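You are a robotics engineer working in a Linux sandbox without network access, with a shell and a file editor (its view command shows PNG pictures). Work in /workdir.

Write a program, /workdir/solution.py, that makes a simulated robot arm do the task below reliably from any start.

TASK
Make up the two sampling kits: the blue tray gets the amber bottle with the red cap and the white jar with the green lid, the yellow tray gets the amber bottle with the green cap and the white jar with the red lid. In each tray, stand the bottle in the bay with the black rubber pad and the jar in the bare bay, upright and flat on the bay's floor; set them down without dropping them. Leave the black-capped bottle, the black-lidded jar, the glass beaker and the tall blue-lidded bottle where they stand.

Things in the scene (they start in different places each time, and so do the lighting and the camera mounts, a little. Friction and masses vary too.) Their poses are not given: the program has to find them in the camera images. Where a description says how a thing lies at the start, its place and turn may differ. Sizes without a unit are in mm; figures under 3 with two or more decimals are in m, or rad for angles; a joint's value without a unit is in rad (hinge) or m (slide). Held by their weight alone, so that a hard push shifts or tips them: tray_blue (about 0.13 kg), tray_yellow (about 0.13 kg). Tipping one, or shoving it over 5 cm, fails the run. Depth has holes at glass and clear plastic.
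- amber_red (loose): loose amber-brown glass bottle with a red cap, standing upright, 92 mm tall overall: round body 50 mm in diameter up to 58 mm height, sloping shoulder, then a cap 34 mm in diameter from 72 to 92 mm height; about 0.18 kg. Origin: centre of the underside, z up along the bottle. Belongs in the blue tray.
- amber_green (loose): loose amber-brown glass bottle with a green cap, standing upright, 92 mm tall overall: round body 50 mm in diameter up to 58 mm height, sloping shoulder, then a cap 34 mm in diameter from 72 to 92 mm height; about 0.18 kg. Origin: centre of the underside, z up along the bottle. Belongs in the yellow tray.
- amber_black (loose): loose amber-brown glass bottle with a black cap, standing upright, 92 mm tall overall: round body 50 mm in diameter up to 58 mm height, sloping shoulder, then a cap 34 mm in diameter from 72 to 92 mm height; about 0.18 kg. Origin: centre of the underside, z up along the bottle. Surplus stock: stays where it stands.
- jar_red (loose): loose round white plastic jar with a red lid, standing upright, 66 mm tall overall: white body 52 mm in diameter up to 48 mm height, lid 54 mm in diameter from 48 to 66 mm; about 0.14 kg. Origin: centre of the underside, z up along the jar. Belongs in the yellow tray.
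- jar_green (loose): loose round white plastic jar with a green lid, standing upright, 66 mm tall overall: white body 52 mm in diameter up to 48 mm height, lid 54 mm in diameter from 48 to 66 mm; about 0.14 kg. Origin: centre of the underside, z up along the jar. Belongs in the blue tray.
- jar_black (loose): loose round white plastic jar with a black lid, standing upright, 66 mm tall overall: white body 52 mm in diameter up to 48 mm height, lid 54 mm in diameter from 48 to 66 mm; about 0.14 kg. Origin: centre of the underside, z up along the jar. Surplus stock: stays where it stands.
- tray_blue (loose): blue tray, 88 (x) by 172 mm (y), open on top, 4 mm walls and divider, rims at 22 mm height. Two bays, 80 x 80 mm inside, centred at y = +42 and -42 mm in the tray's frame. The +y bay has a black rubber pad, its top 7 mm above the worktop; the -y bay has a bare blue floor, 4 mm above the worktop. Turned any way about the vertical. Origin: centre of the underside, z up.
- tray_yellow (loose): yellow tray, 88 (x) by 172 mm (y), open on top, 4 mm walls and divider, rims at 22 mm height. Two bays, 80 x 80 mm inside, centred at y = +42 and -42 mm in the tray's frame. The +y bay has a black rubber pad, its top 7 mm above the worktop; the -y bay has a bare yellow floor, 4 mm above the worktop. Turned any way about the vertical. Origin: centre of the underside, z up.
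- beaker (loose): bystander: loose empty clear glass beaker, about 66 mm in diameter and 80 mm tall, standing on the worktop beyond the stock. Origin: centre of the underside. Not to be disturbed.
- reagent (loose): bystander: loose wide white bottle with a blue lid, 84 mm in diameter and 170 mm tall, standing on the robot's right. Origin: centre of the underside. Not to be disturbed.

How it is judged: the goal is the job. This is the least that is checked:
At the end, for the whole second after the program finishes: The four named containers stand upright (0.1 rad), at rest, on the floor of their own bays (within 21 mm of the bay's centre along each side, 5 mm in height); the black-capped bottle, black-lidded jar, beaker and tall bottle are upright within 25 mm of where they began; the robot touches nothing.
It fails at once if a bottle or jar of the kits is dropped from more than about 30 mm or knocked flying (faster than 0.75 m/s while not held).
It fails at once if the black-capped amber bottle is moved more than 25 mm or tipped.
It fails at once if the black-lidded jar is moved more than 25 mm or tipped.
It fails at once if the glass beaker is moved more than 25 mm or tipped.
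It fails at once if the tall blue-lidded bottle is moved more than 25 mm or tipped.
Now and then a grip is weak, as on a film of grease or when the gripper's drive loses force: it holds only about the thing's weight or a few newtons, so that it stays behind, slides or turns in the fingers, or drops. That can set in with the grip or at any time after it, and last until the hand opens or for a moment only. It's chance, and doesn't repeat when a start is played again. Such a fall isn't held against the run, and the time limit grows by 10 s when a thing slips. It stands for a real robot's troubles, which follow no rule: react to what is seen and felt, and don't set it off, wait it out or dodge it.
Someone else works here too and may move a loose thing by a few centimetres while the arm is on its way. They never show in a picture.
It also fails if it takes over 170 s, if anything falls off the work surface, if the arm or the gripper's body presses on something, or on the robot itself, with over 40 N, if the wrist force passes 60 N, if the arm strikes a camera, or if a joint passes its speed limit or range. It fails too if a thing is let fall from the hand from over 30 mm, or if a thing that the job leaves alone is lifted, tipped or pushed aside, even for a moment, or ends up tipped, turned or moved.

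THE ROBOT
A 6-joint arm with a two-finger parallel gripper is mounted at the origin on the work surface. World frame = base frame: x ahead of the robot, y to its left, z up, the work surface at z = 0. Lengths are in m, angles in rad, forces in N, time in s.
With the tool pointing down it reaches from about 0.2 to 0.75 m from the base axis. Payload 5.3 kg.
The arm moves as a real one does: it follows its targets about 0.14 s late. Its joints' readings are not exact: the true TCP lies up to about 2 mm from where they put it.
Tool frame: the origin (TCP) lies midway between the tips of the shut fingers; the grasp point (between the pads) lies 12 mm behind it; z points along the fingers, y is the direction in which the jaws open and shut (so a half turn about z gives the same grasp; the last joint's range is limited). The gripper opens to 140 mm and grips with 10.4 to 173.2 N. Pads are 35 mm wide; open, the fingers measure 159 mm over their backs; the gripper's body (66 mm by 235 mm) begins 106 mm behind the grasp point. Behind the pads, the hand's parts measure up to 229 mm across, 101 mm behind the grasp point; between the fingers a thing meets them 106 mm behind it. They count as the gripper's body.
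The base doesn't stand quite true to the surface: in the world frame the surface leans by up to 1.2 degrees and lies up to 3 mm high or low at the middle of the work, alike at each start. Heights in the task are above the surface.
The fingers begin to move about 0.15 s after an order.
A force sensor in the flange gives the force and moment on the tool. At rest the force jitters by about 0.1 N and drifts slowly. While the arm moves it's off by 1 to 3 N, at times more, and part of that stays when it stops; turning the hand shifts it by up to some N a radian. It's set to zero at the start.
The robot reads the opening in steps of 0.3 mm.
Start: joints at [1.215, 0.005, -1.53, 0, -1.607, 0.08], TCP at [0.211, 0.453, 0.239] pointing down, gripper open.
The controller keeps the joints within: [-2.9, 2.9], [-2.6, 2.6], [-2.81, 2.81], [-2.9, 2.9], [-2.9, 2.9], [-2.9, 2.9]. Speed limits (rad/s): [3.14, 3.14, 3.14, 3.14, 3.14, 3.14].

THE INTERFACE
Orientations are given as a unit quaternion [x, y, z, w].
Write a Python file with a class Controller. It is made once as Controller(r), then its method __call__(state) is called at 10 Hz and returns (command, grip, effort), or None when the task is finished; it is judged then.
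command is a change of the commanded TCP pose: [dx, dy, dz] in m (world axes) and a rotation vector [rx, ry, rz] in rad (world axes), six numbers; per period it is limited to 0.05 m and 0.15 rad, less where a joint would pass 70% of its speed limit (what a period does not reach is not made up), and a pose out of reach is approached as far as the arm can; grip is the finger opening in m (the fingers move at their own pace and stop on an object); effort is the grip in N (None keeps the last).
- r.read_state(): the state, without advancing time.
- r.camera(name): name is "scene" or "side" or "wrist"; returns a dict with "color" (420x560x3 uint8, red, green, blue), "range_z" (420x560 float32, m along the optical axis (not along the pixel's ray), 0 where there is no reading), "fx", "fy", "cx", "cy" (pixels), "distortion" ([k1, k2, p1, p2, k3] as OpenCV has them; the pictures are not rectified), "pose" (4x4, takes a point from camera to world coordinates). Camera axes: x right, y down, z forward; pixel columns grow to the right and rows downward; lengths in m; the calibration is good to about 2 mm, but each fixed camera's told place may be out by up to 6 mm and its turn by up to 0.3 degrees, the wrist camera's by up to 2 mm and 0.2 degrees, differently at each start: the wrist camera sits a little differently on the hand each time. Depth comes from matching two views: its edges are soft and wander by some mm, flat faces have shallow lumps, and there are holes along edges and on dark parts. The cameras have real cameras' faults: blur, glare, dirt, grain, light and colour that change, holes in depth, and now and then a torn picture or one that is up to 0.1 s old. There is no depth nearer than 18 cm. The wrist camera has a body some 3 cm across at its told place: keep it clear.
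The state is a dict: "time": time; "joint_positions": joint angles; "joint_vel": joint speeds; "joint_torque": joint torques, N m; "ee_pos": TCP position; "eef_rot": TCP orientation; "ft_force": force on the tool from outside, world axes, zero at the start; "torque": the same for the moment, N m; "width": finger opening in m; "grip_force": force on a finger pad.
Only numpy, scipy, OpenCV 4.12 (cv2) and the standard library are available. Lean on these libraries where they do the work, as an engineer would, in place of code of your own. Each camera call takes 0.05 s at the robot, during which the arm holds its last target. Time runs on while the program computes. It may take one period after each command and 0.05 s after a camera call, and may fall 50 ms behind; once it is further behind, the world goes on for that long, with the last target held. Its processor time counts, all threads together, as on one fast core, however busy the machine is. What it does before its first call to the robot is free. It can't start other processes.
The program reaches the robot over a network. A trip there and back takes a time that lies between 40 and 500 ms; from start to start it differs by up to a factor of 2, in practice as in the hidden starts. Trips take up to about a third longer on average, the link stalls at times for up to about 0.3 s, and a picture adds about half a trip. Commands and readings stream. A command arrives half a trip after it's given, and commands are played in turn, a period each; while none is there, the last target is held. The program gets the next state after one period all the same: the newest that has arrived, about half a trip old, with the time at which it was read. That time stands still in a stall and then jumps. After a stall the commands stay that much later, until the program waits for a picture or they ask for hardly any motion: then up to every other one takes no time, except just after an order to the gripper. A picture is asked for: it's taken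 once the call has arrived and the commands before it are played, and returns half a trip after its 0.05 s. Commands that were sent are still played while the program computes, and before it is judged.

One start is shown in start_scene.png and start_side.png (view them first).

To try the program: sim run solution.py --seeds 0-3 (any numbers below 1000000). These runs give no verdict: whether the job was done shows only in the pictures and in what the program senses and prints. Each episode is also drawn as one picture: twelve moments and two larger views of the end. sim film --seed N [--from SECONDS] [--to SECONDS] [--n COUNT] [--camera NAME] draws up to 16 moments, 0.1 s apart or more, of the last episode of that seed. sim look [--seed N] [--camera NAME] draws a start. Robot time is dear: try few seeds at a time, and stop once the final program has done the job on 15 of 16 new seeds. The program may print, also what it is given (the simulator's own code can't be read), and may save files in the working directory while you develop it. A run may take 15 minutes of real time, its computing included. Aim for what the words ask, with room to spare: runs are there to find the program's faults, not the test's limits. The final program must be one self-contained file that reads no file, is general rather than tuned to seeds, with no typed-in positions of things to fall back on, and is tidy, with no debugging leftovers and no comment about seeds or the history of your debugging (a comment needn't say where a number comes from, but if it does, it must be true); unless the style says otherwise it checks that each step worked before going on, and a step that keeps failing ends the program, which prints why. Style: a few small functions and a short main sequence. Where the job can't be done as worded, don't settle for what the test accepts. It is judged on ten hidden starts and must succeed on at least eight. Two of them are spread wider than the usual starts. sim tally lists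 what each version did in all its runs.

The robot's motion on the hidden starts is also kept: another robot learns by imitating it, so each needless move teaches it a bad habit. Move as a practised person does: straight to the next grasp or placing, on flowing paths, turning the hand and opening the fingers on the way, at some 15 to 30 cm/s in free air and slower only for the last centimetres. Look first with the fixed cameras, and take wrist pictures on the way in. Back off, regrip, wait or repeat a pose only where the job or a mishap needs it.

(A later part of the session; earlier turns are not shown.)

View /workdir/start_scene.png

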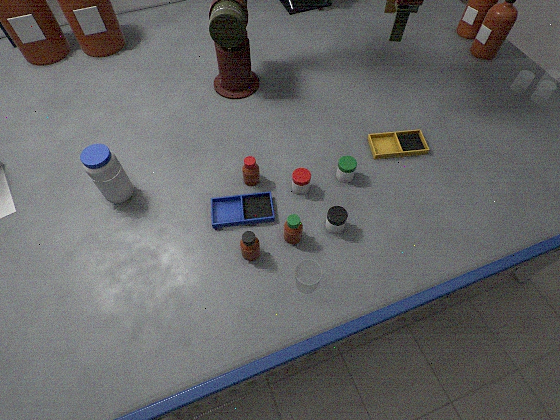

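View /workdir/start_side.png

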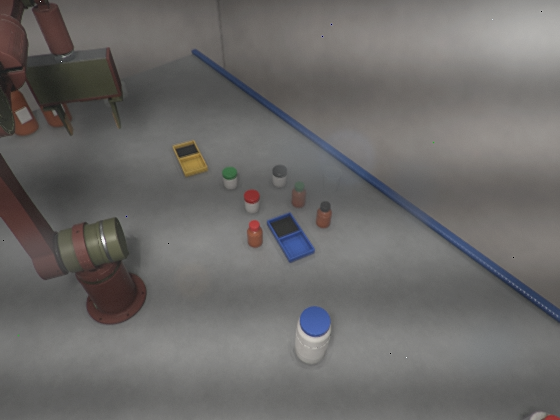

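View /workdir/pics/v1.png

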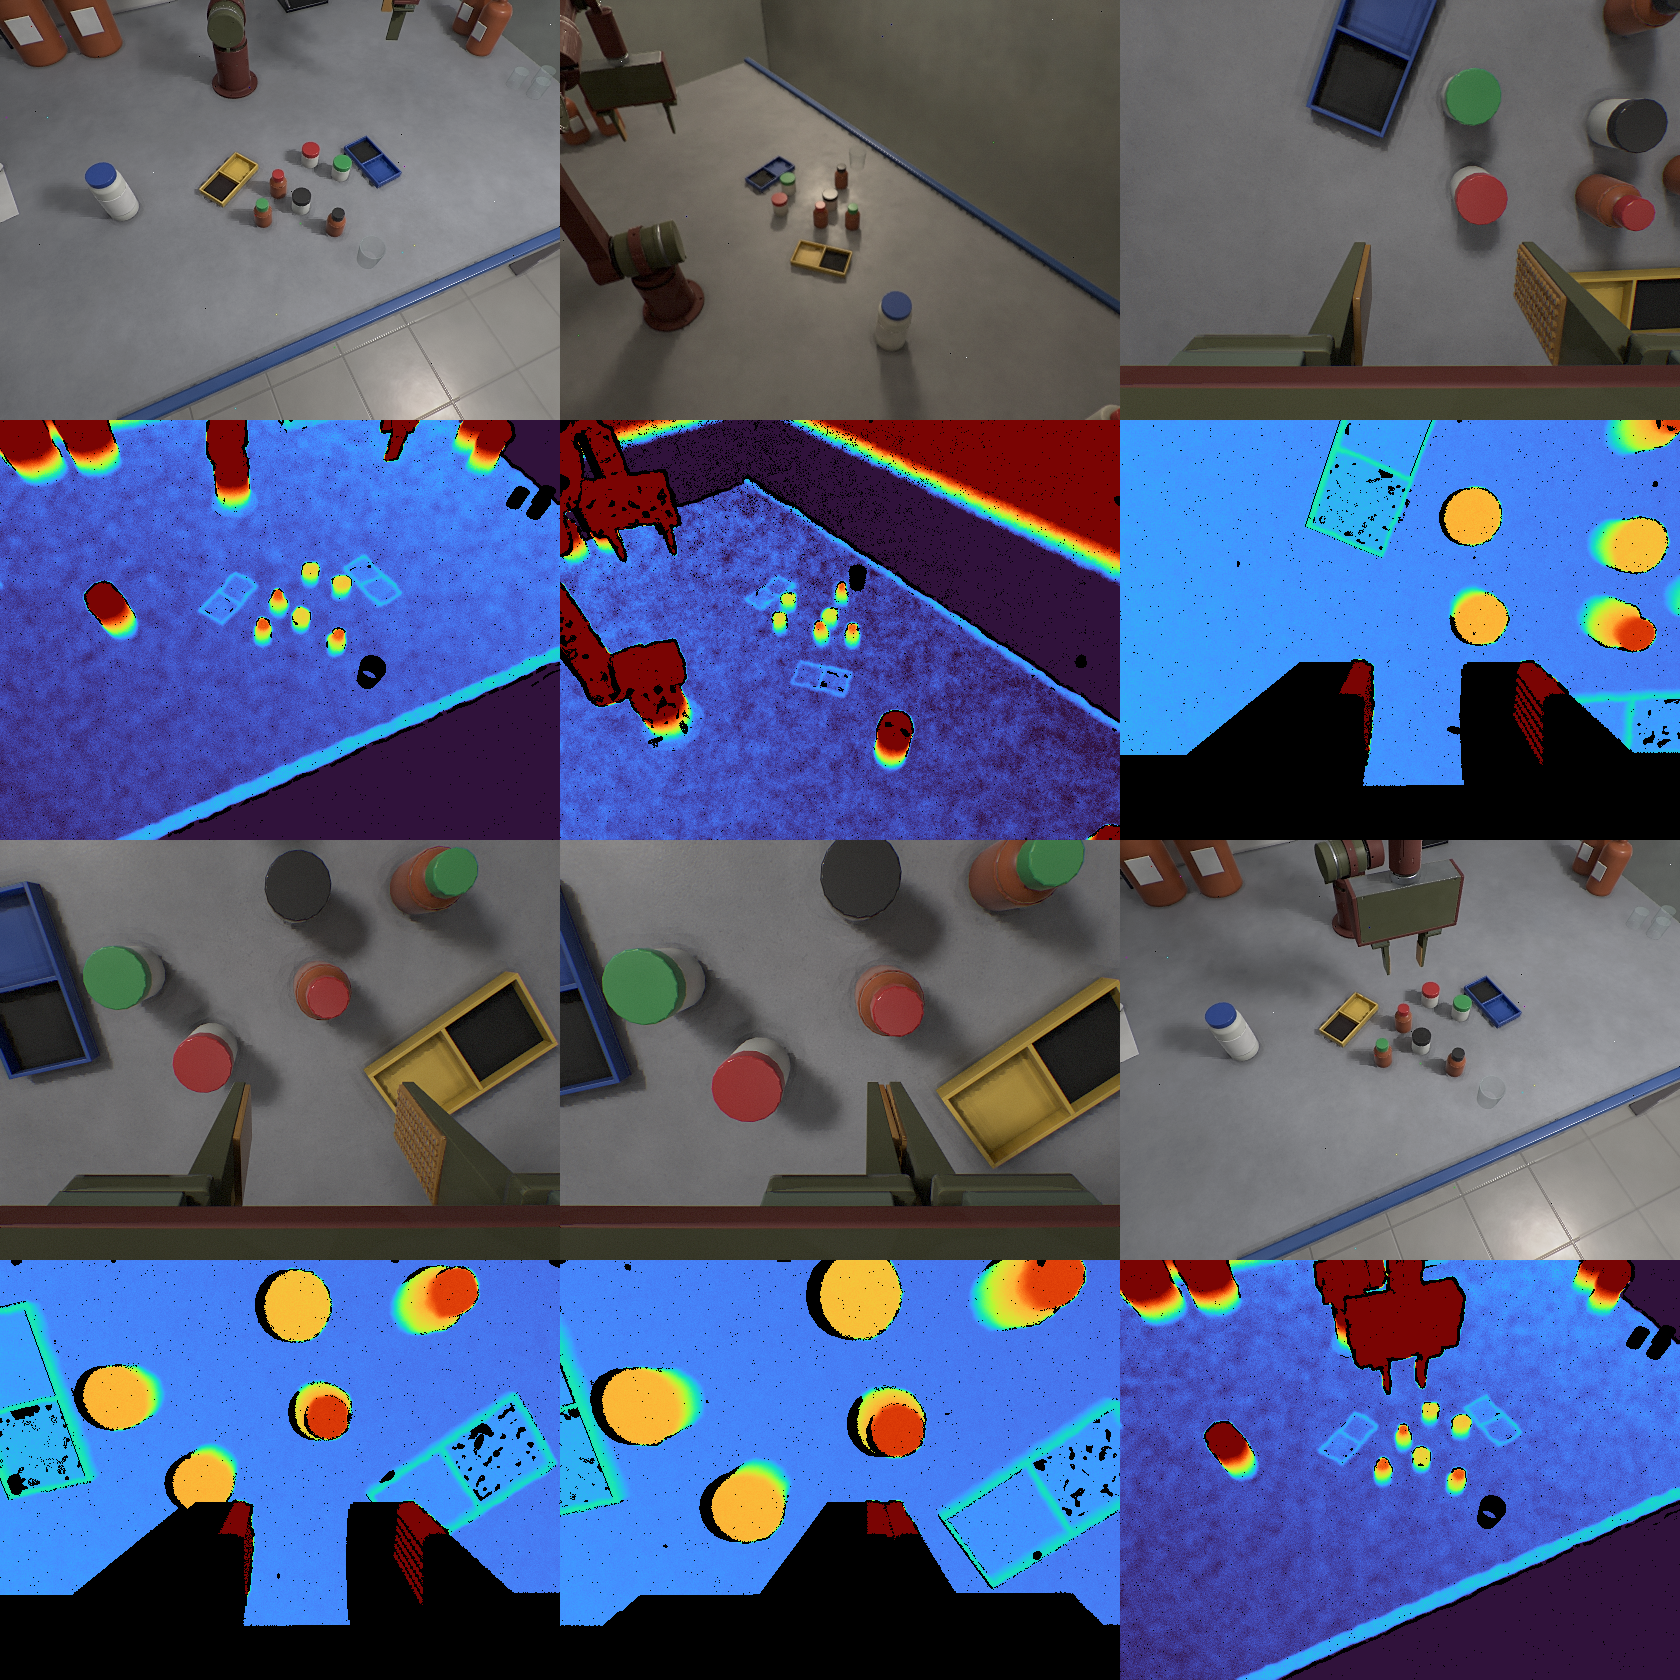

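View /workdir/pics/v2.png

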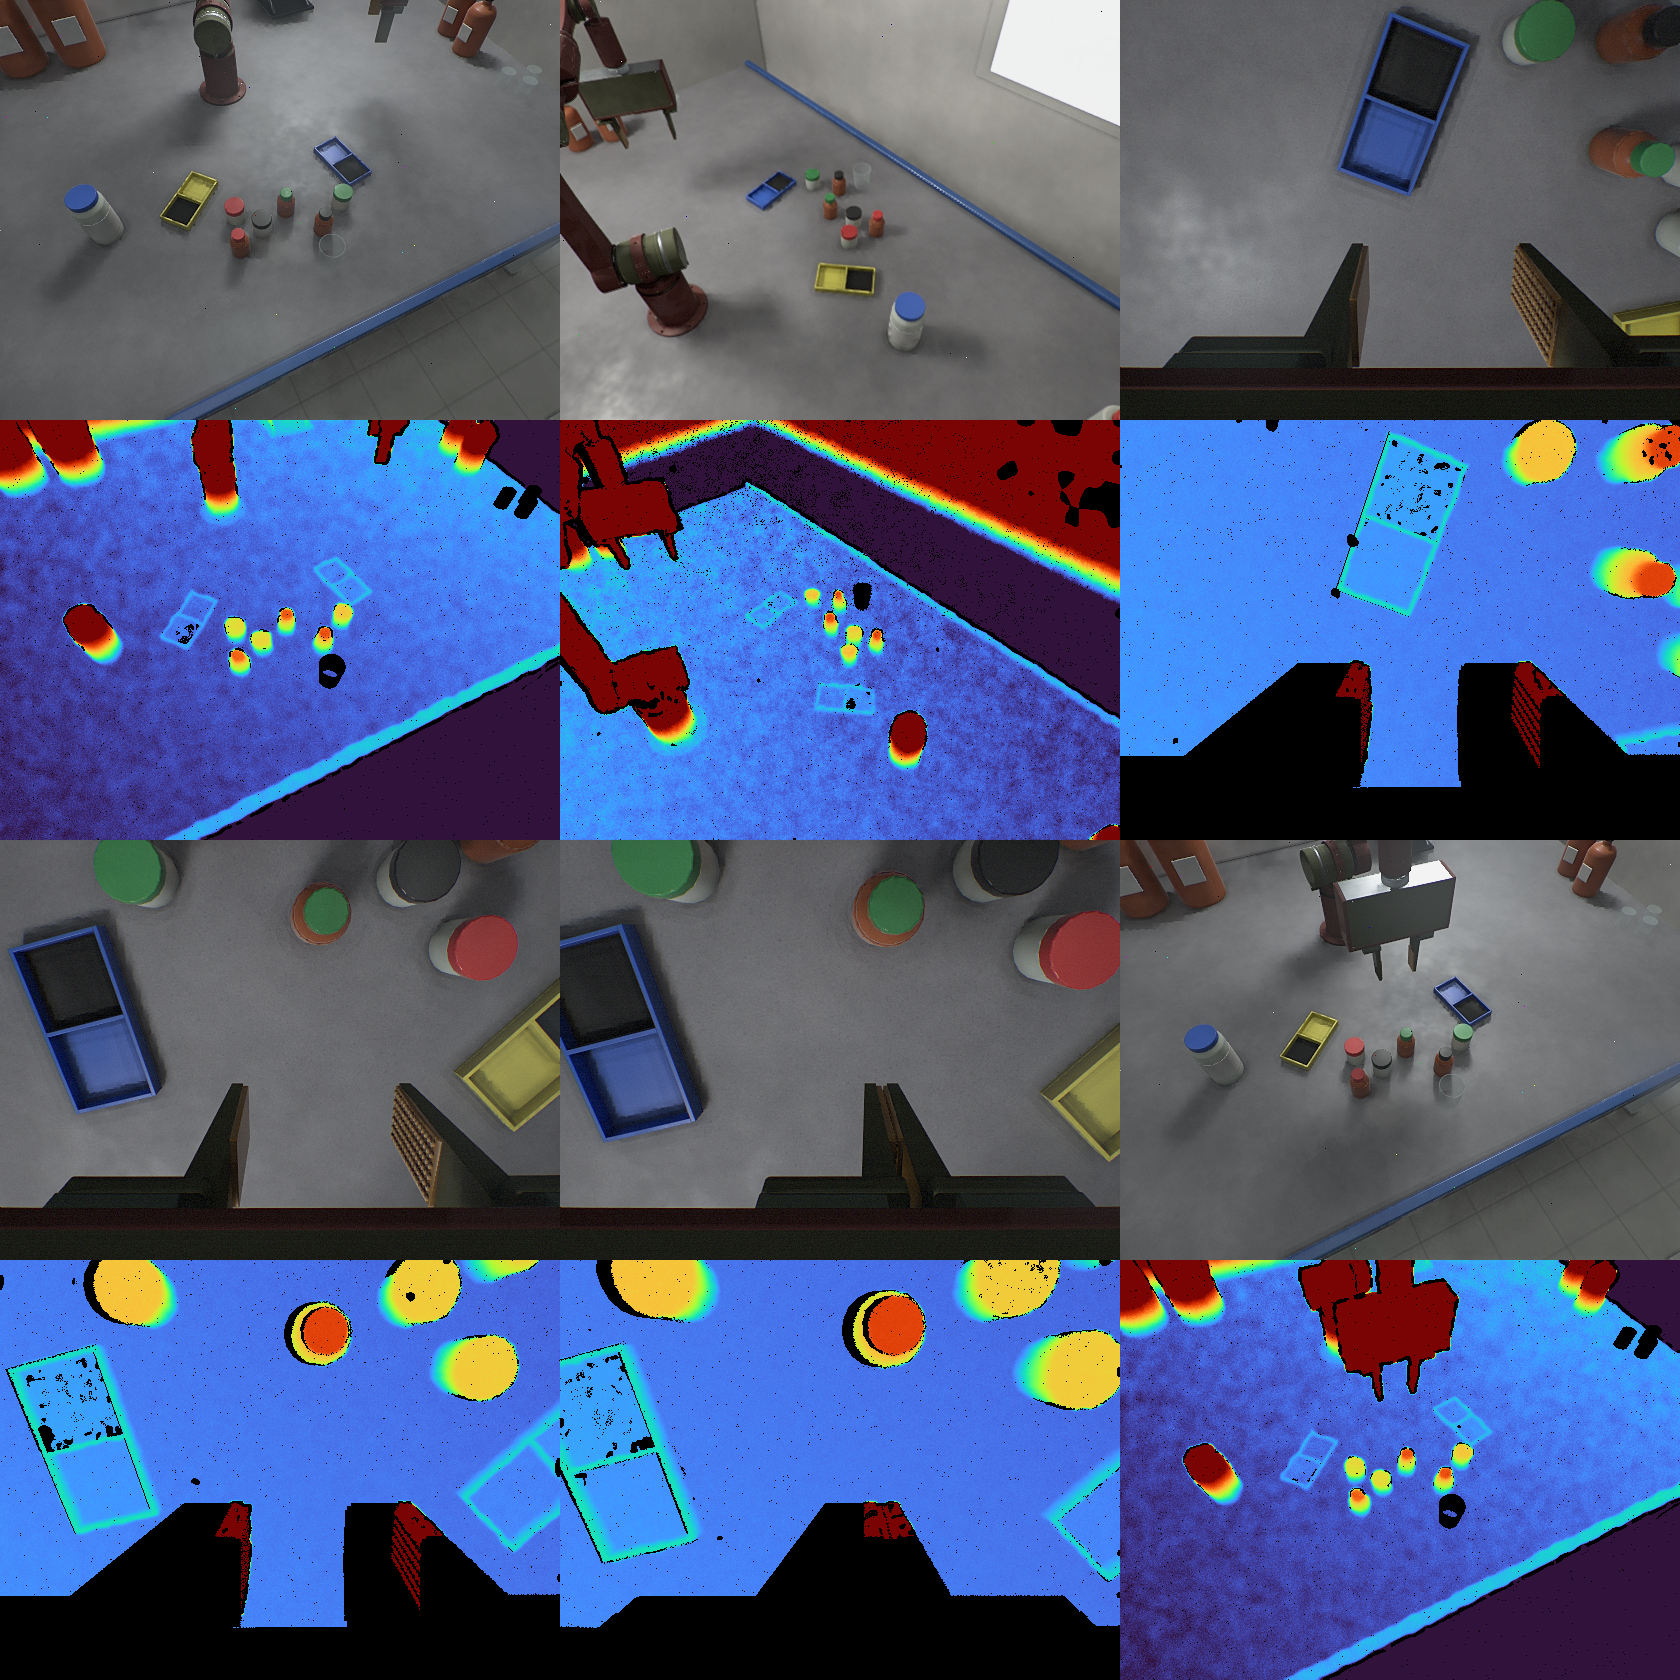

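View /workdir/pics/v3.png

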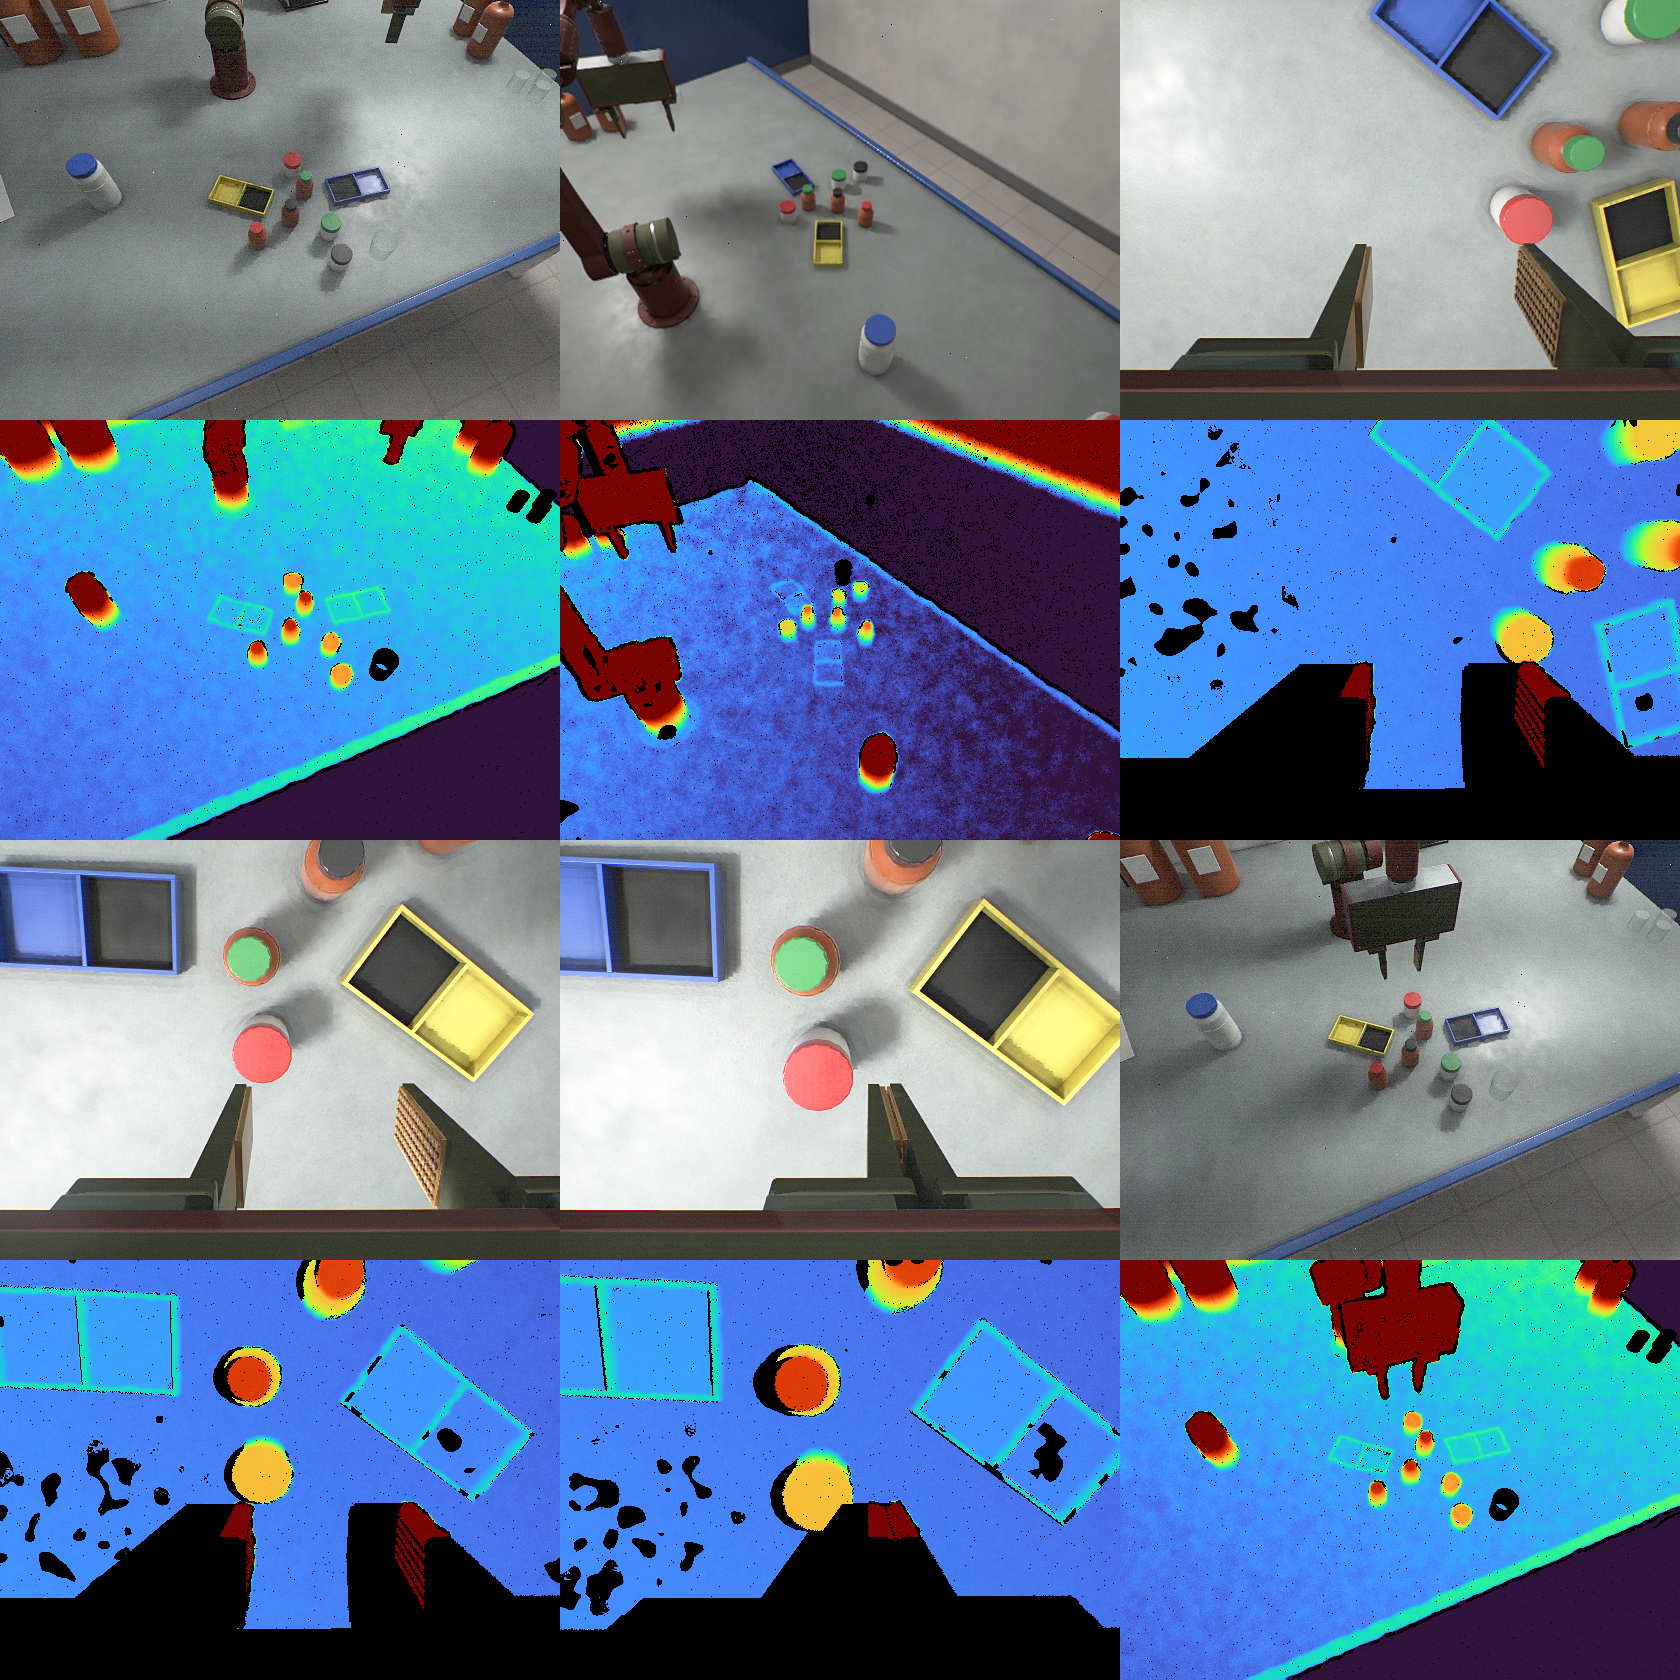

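```bash
cd /workdir; cat > v2.py <<'E'
import pickle,glob,numpy as np,cv2
np.set_printoptions(precision=4,suppress=True,linewidth=160)
for i,f in enumerate(sorted(glob.glob('data/p_*'))):
    log,pics=pickle.load(open(f,'rb'));print()
    for n,p,st in pics:
        z=p['range_z'];v,u=np.indices(z.shape)
        K=np.array([[p['fx'],0,p['cx']],[0,p['fy'],p['cy']],[0,0,1]])
        xy=cv2.undistortPoints(np.stack([u,v],-1).reshape(-1,1,2).astype('f4'),K,np.array(p['distortion'])).reshape(420,560,2)
        P=np.dstack([xy*z[...,None],z])@p['pose'][:3,:3].T+p['pose'][:3,3]
        m=(z>0)&(abs(P[...,2])<.04)&(P[...,0]>.15)&(P[...,0]<.72)&(abs(P[...,1])<.6 if n=='wrist' else abs(P[...,1])<.4)
        Q=P[m];A=np.c_[Q[:,0]-.45,Q[:,1],np.ones(len(Q))];k=np.ones(len(Q),bool)
        for t in(.02,.01,.006,.004,.004,.004):
            c=np.linalg.lstsq(A[k],Q[k,2],rcond=None)[0];r=Q[:,2]-A@c;k=abs(r)<t
        top=r_=P[...,2]-(np.dstack([P[...,0]-.45,P[...,1],np.ones(z.shape)])@c)
        j=top[(z>0)&(abs(top-.066)<.006)];b=top[(z>0)&(abs(top-.092)<.006)]
        print(n,c*1000,'sd',round(r[k].std()*1000,2),'camz',round(p['pose'][2,3],3),'tops',np.median(j) if len(j) else 0,np.median(b) if len(b) else 0,'tbl',np.median(p['color'][m],0))
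E
python3 v2.py
```

```text

scene [-5.8272 15.2886 -5.0415] sd 1.82 camz 0.883 tops 0.06531197012198192 0.09183147834330704 tbl [111. 114. 114.]
side [ 1.4097 11.466   2.1293] sd 2.09 camz 1.052 tops 0.06492828898180165 0.09164196172553483 tbl [137. 135. 134.]
scene [-5.3501 14.9806 -5.1416] sd 1.81 camz 0.883 tops 0.0654398819136909 0.09210606297704217 tbl [113. 116. 115.]
side [-0.9268 12.2001  1.8356] sd 2.08 camz 1.052 tops 0.06544047968364317 0.09161448276001202 tbl [131. 130. 129.]
wrist [-4.0278  5.6415  0.0962] sd 1.0 camz 0.446 tops 0.06341269524505869 0.0925166750255297 tbl [113. 112. 108.]
wrist [-7.0101  7.0536 -1.7264] sd 1.07 camz 0.469 tops 0.06566436237067867 0.09178221823637855 tbl [111. 109. 105.]
wrist [-8.8989  7.541  -2.0562] sd 0.96 camz 0.408 tops 0.06578784109288363 0.0919696334372091 tbl [118. 116. 112.]
scene [-5.1743 15.2017 -4.9463] sd 1.82 camz 0.883 tops 0.0651817677161028 0.09192135883506662 tbl [114. 118. 118.]
side [-0.3909 11.1276  1.8065] sd 2.09 camz 1.052 tops 0.06541035375488774 0.09125391177642526 tbl [137. 135. 134.]
wrist [-8.6837  7.2554 -2.0777] sd 0.82 camz 0.349 tops 0.0658427580049068 0.09191560365217326 tbl [120. 118. 113.]

scene [-4.4799  7.7197 -6.0396] sd 1.83 camz 0.884 tops 0.06615548159437264 0.09163642771684227 tbl [124. 124. 128.]
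side [-5.4858  5.0631 -9.4856] sd 2.04 camz 1.017 tops 0.06573167650118748 0.09185103464001709 tbl [114. 107.  96.]
scene [-4.9222  7.3277 -5.9371] sd 1.84 camz 0.884 tops 0.06599021894419814 0.0916874466770293 tbl [124. 125. 128.]
side [-4.8149  4.8752 -9.3332] sd 2.06 camz 1.017 tops 0.06564471393710467 0.0918283356357419 tbl [116. 109.  98.]
wrist [-8.3043  7.0886  2.0332] sd 0.9 camz 0.446 tops 0.06860052800097836 0.09190547503736785 tbl [100.  99. 100.]
wrist [-9.274   8.8683  1.6705] sd 1.05 camz 0.469 tops 0.06532221851073078 0.09126217105469864 tbl [104. 103. 105.]
wrist [-9.1777 10.4375  1.389 ] sd 1.06 camz 0.408 tops 0.06534129904195768 0.09129040736952558 tbl [105. 103. 104.]
scene [-5.1408  7.7941 -5.8834] sd 1.83 camz 0.884 tops 0.06613810266785806 0.091515838863383 tbl [128. 129. 132.]
side [-5.015   4.3997 -9.5259] sd 2.05 camz 1.017 tops 0.06580183251519522 0.09202663946982015 tbl [119. 112. 100.]
wrist [-10.8431   9.1461   1.2076] sd 1.05 camz 0.348 tops 0.06541713949235223 0.0912434371634403 tbl [108. 106. 105.]

scene [-4.9375 11.9353 -4.9324] sd 1.8 camz 0.859 tops 0.065455482615675 0.09122109676064304 tbl [101. 102. 103.]
side [-7.8085  8.871  -0.9814] sd 2.07 camz 1.03 tops 0.06559005321146855 0.09163274609338734 tbl [110. 108. 107.]
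scene [-4.897  12.1308 -4.9286] sd 1.78 camz 0.859 tops 0.06525915482115832 0.09133415724853212 tbl [101. 102. 103.]
side [-9.0233  9.5627 -1.2212] sd 2.07 camz 1.03 tops 0.06573504534459823 0.09166124187865608 tbl [111. 109. 108.]
wrist [-7.4694  6.5168 -0.0158] sd 0.93 camz 0.446 tops 0.06594356210302893 0.09140722927771525 tbl [85. 85. 88.]
wrist [-8.9189  8.1996 -0.8543] sd 1.07 camz 0.469 tops 0.06576674468665768 0.09147528737561718 tbl [ 98.  98. 102.]
wrist [-10.0818   9.1391  -0.9161] sd 1.12 camz 0.408 tops 0.06564328017912163 0.09172702891075506 tbl [ 98.  99. 102.]
scene [-5.5419 11.4279 -4.8725] sd 1.8 camz 0.859 tops 0.06541558219325883 0.09135917445683212 tbl [114. 116. 115.]
side [-8.8577  9.4703 -1.1505] sd 2.07 camz 1.03 tops 0.06579773160070299 0.09192752013165476 tbl [114. 113. 111.]
wrist [-10.5151  10.1966  -0.9375] sd 1.09 camz 0.348 tops 0.06570118268584138 0.09180581679981244 tbl [ 98.  98. 101.]

scene [-11.0299  13.2614  10.0047] sd 1.83 camz 0.898 tops 0.06506824730961575 0.09118970721239676 tbl [124. 131. 128.]
side [-10.0105  12.5464  -6.6201] sd 2.07 camz 1.016 tops 0.06574812736357663 0.09191109409548202 tbl [119. 121. 118.]
scene [-10.9902  13.3888  10.0202] sd 1.82 camz 0.898 tops 0.06556095751860516 0.09096858453586004 tbl [125. 132. 129.]
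side [-10.5258  12.2974  -6.7337] sd 2.06 camz 1.016 tops 0.06571082465399603 0.09173507401418038 tbl [120. 122. 119.]
wrist [-9.3725  7.7619 -0.3528] sd 0.9 camz 0.446 tops 0.06620632464189366 0.09119308778052984 tbl [171. 176. 173.]
wrist [-9.3216  9.5109 -0.2886] sd 1.12 camz 0.469 tops 0.06530863514185323 0.09118220405445703 tbl [191. 196. 193.]
wrist [-7.5697 11.8262 -0.2573] sd 1.18 camz 0.408 tops 0.06542088330542732 0.0913394672320106 tbl [190. 195. 191.]
scene [-10.8196  13.5511  10.1111] sd 1.82 camz 0.898 tops 0.06488532136558281 0.09086574450877716 tbl [141. 148. 145.]
side [-10.345   12.5435  -6.678 ] sd 2.05 camz 1.016 tops 0.06572872258813542 0.09198721392867254 tbl [135. 138. 134.]
wrist [-7.8712 11.3027 -0.3917] sd 1.08 camz 0.348 tops 0.06541228844185584 0.09146419881678969 tbl [198. 202. 196.]
```

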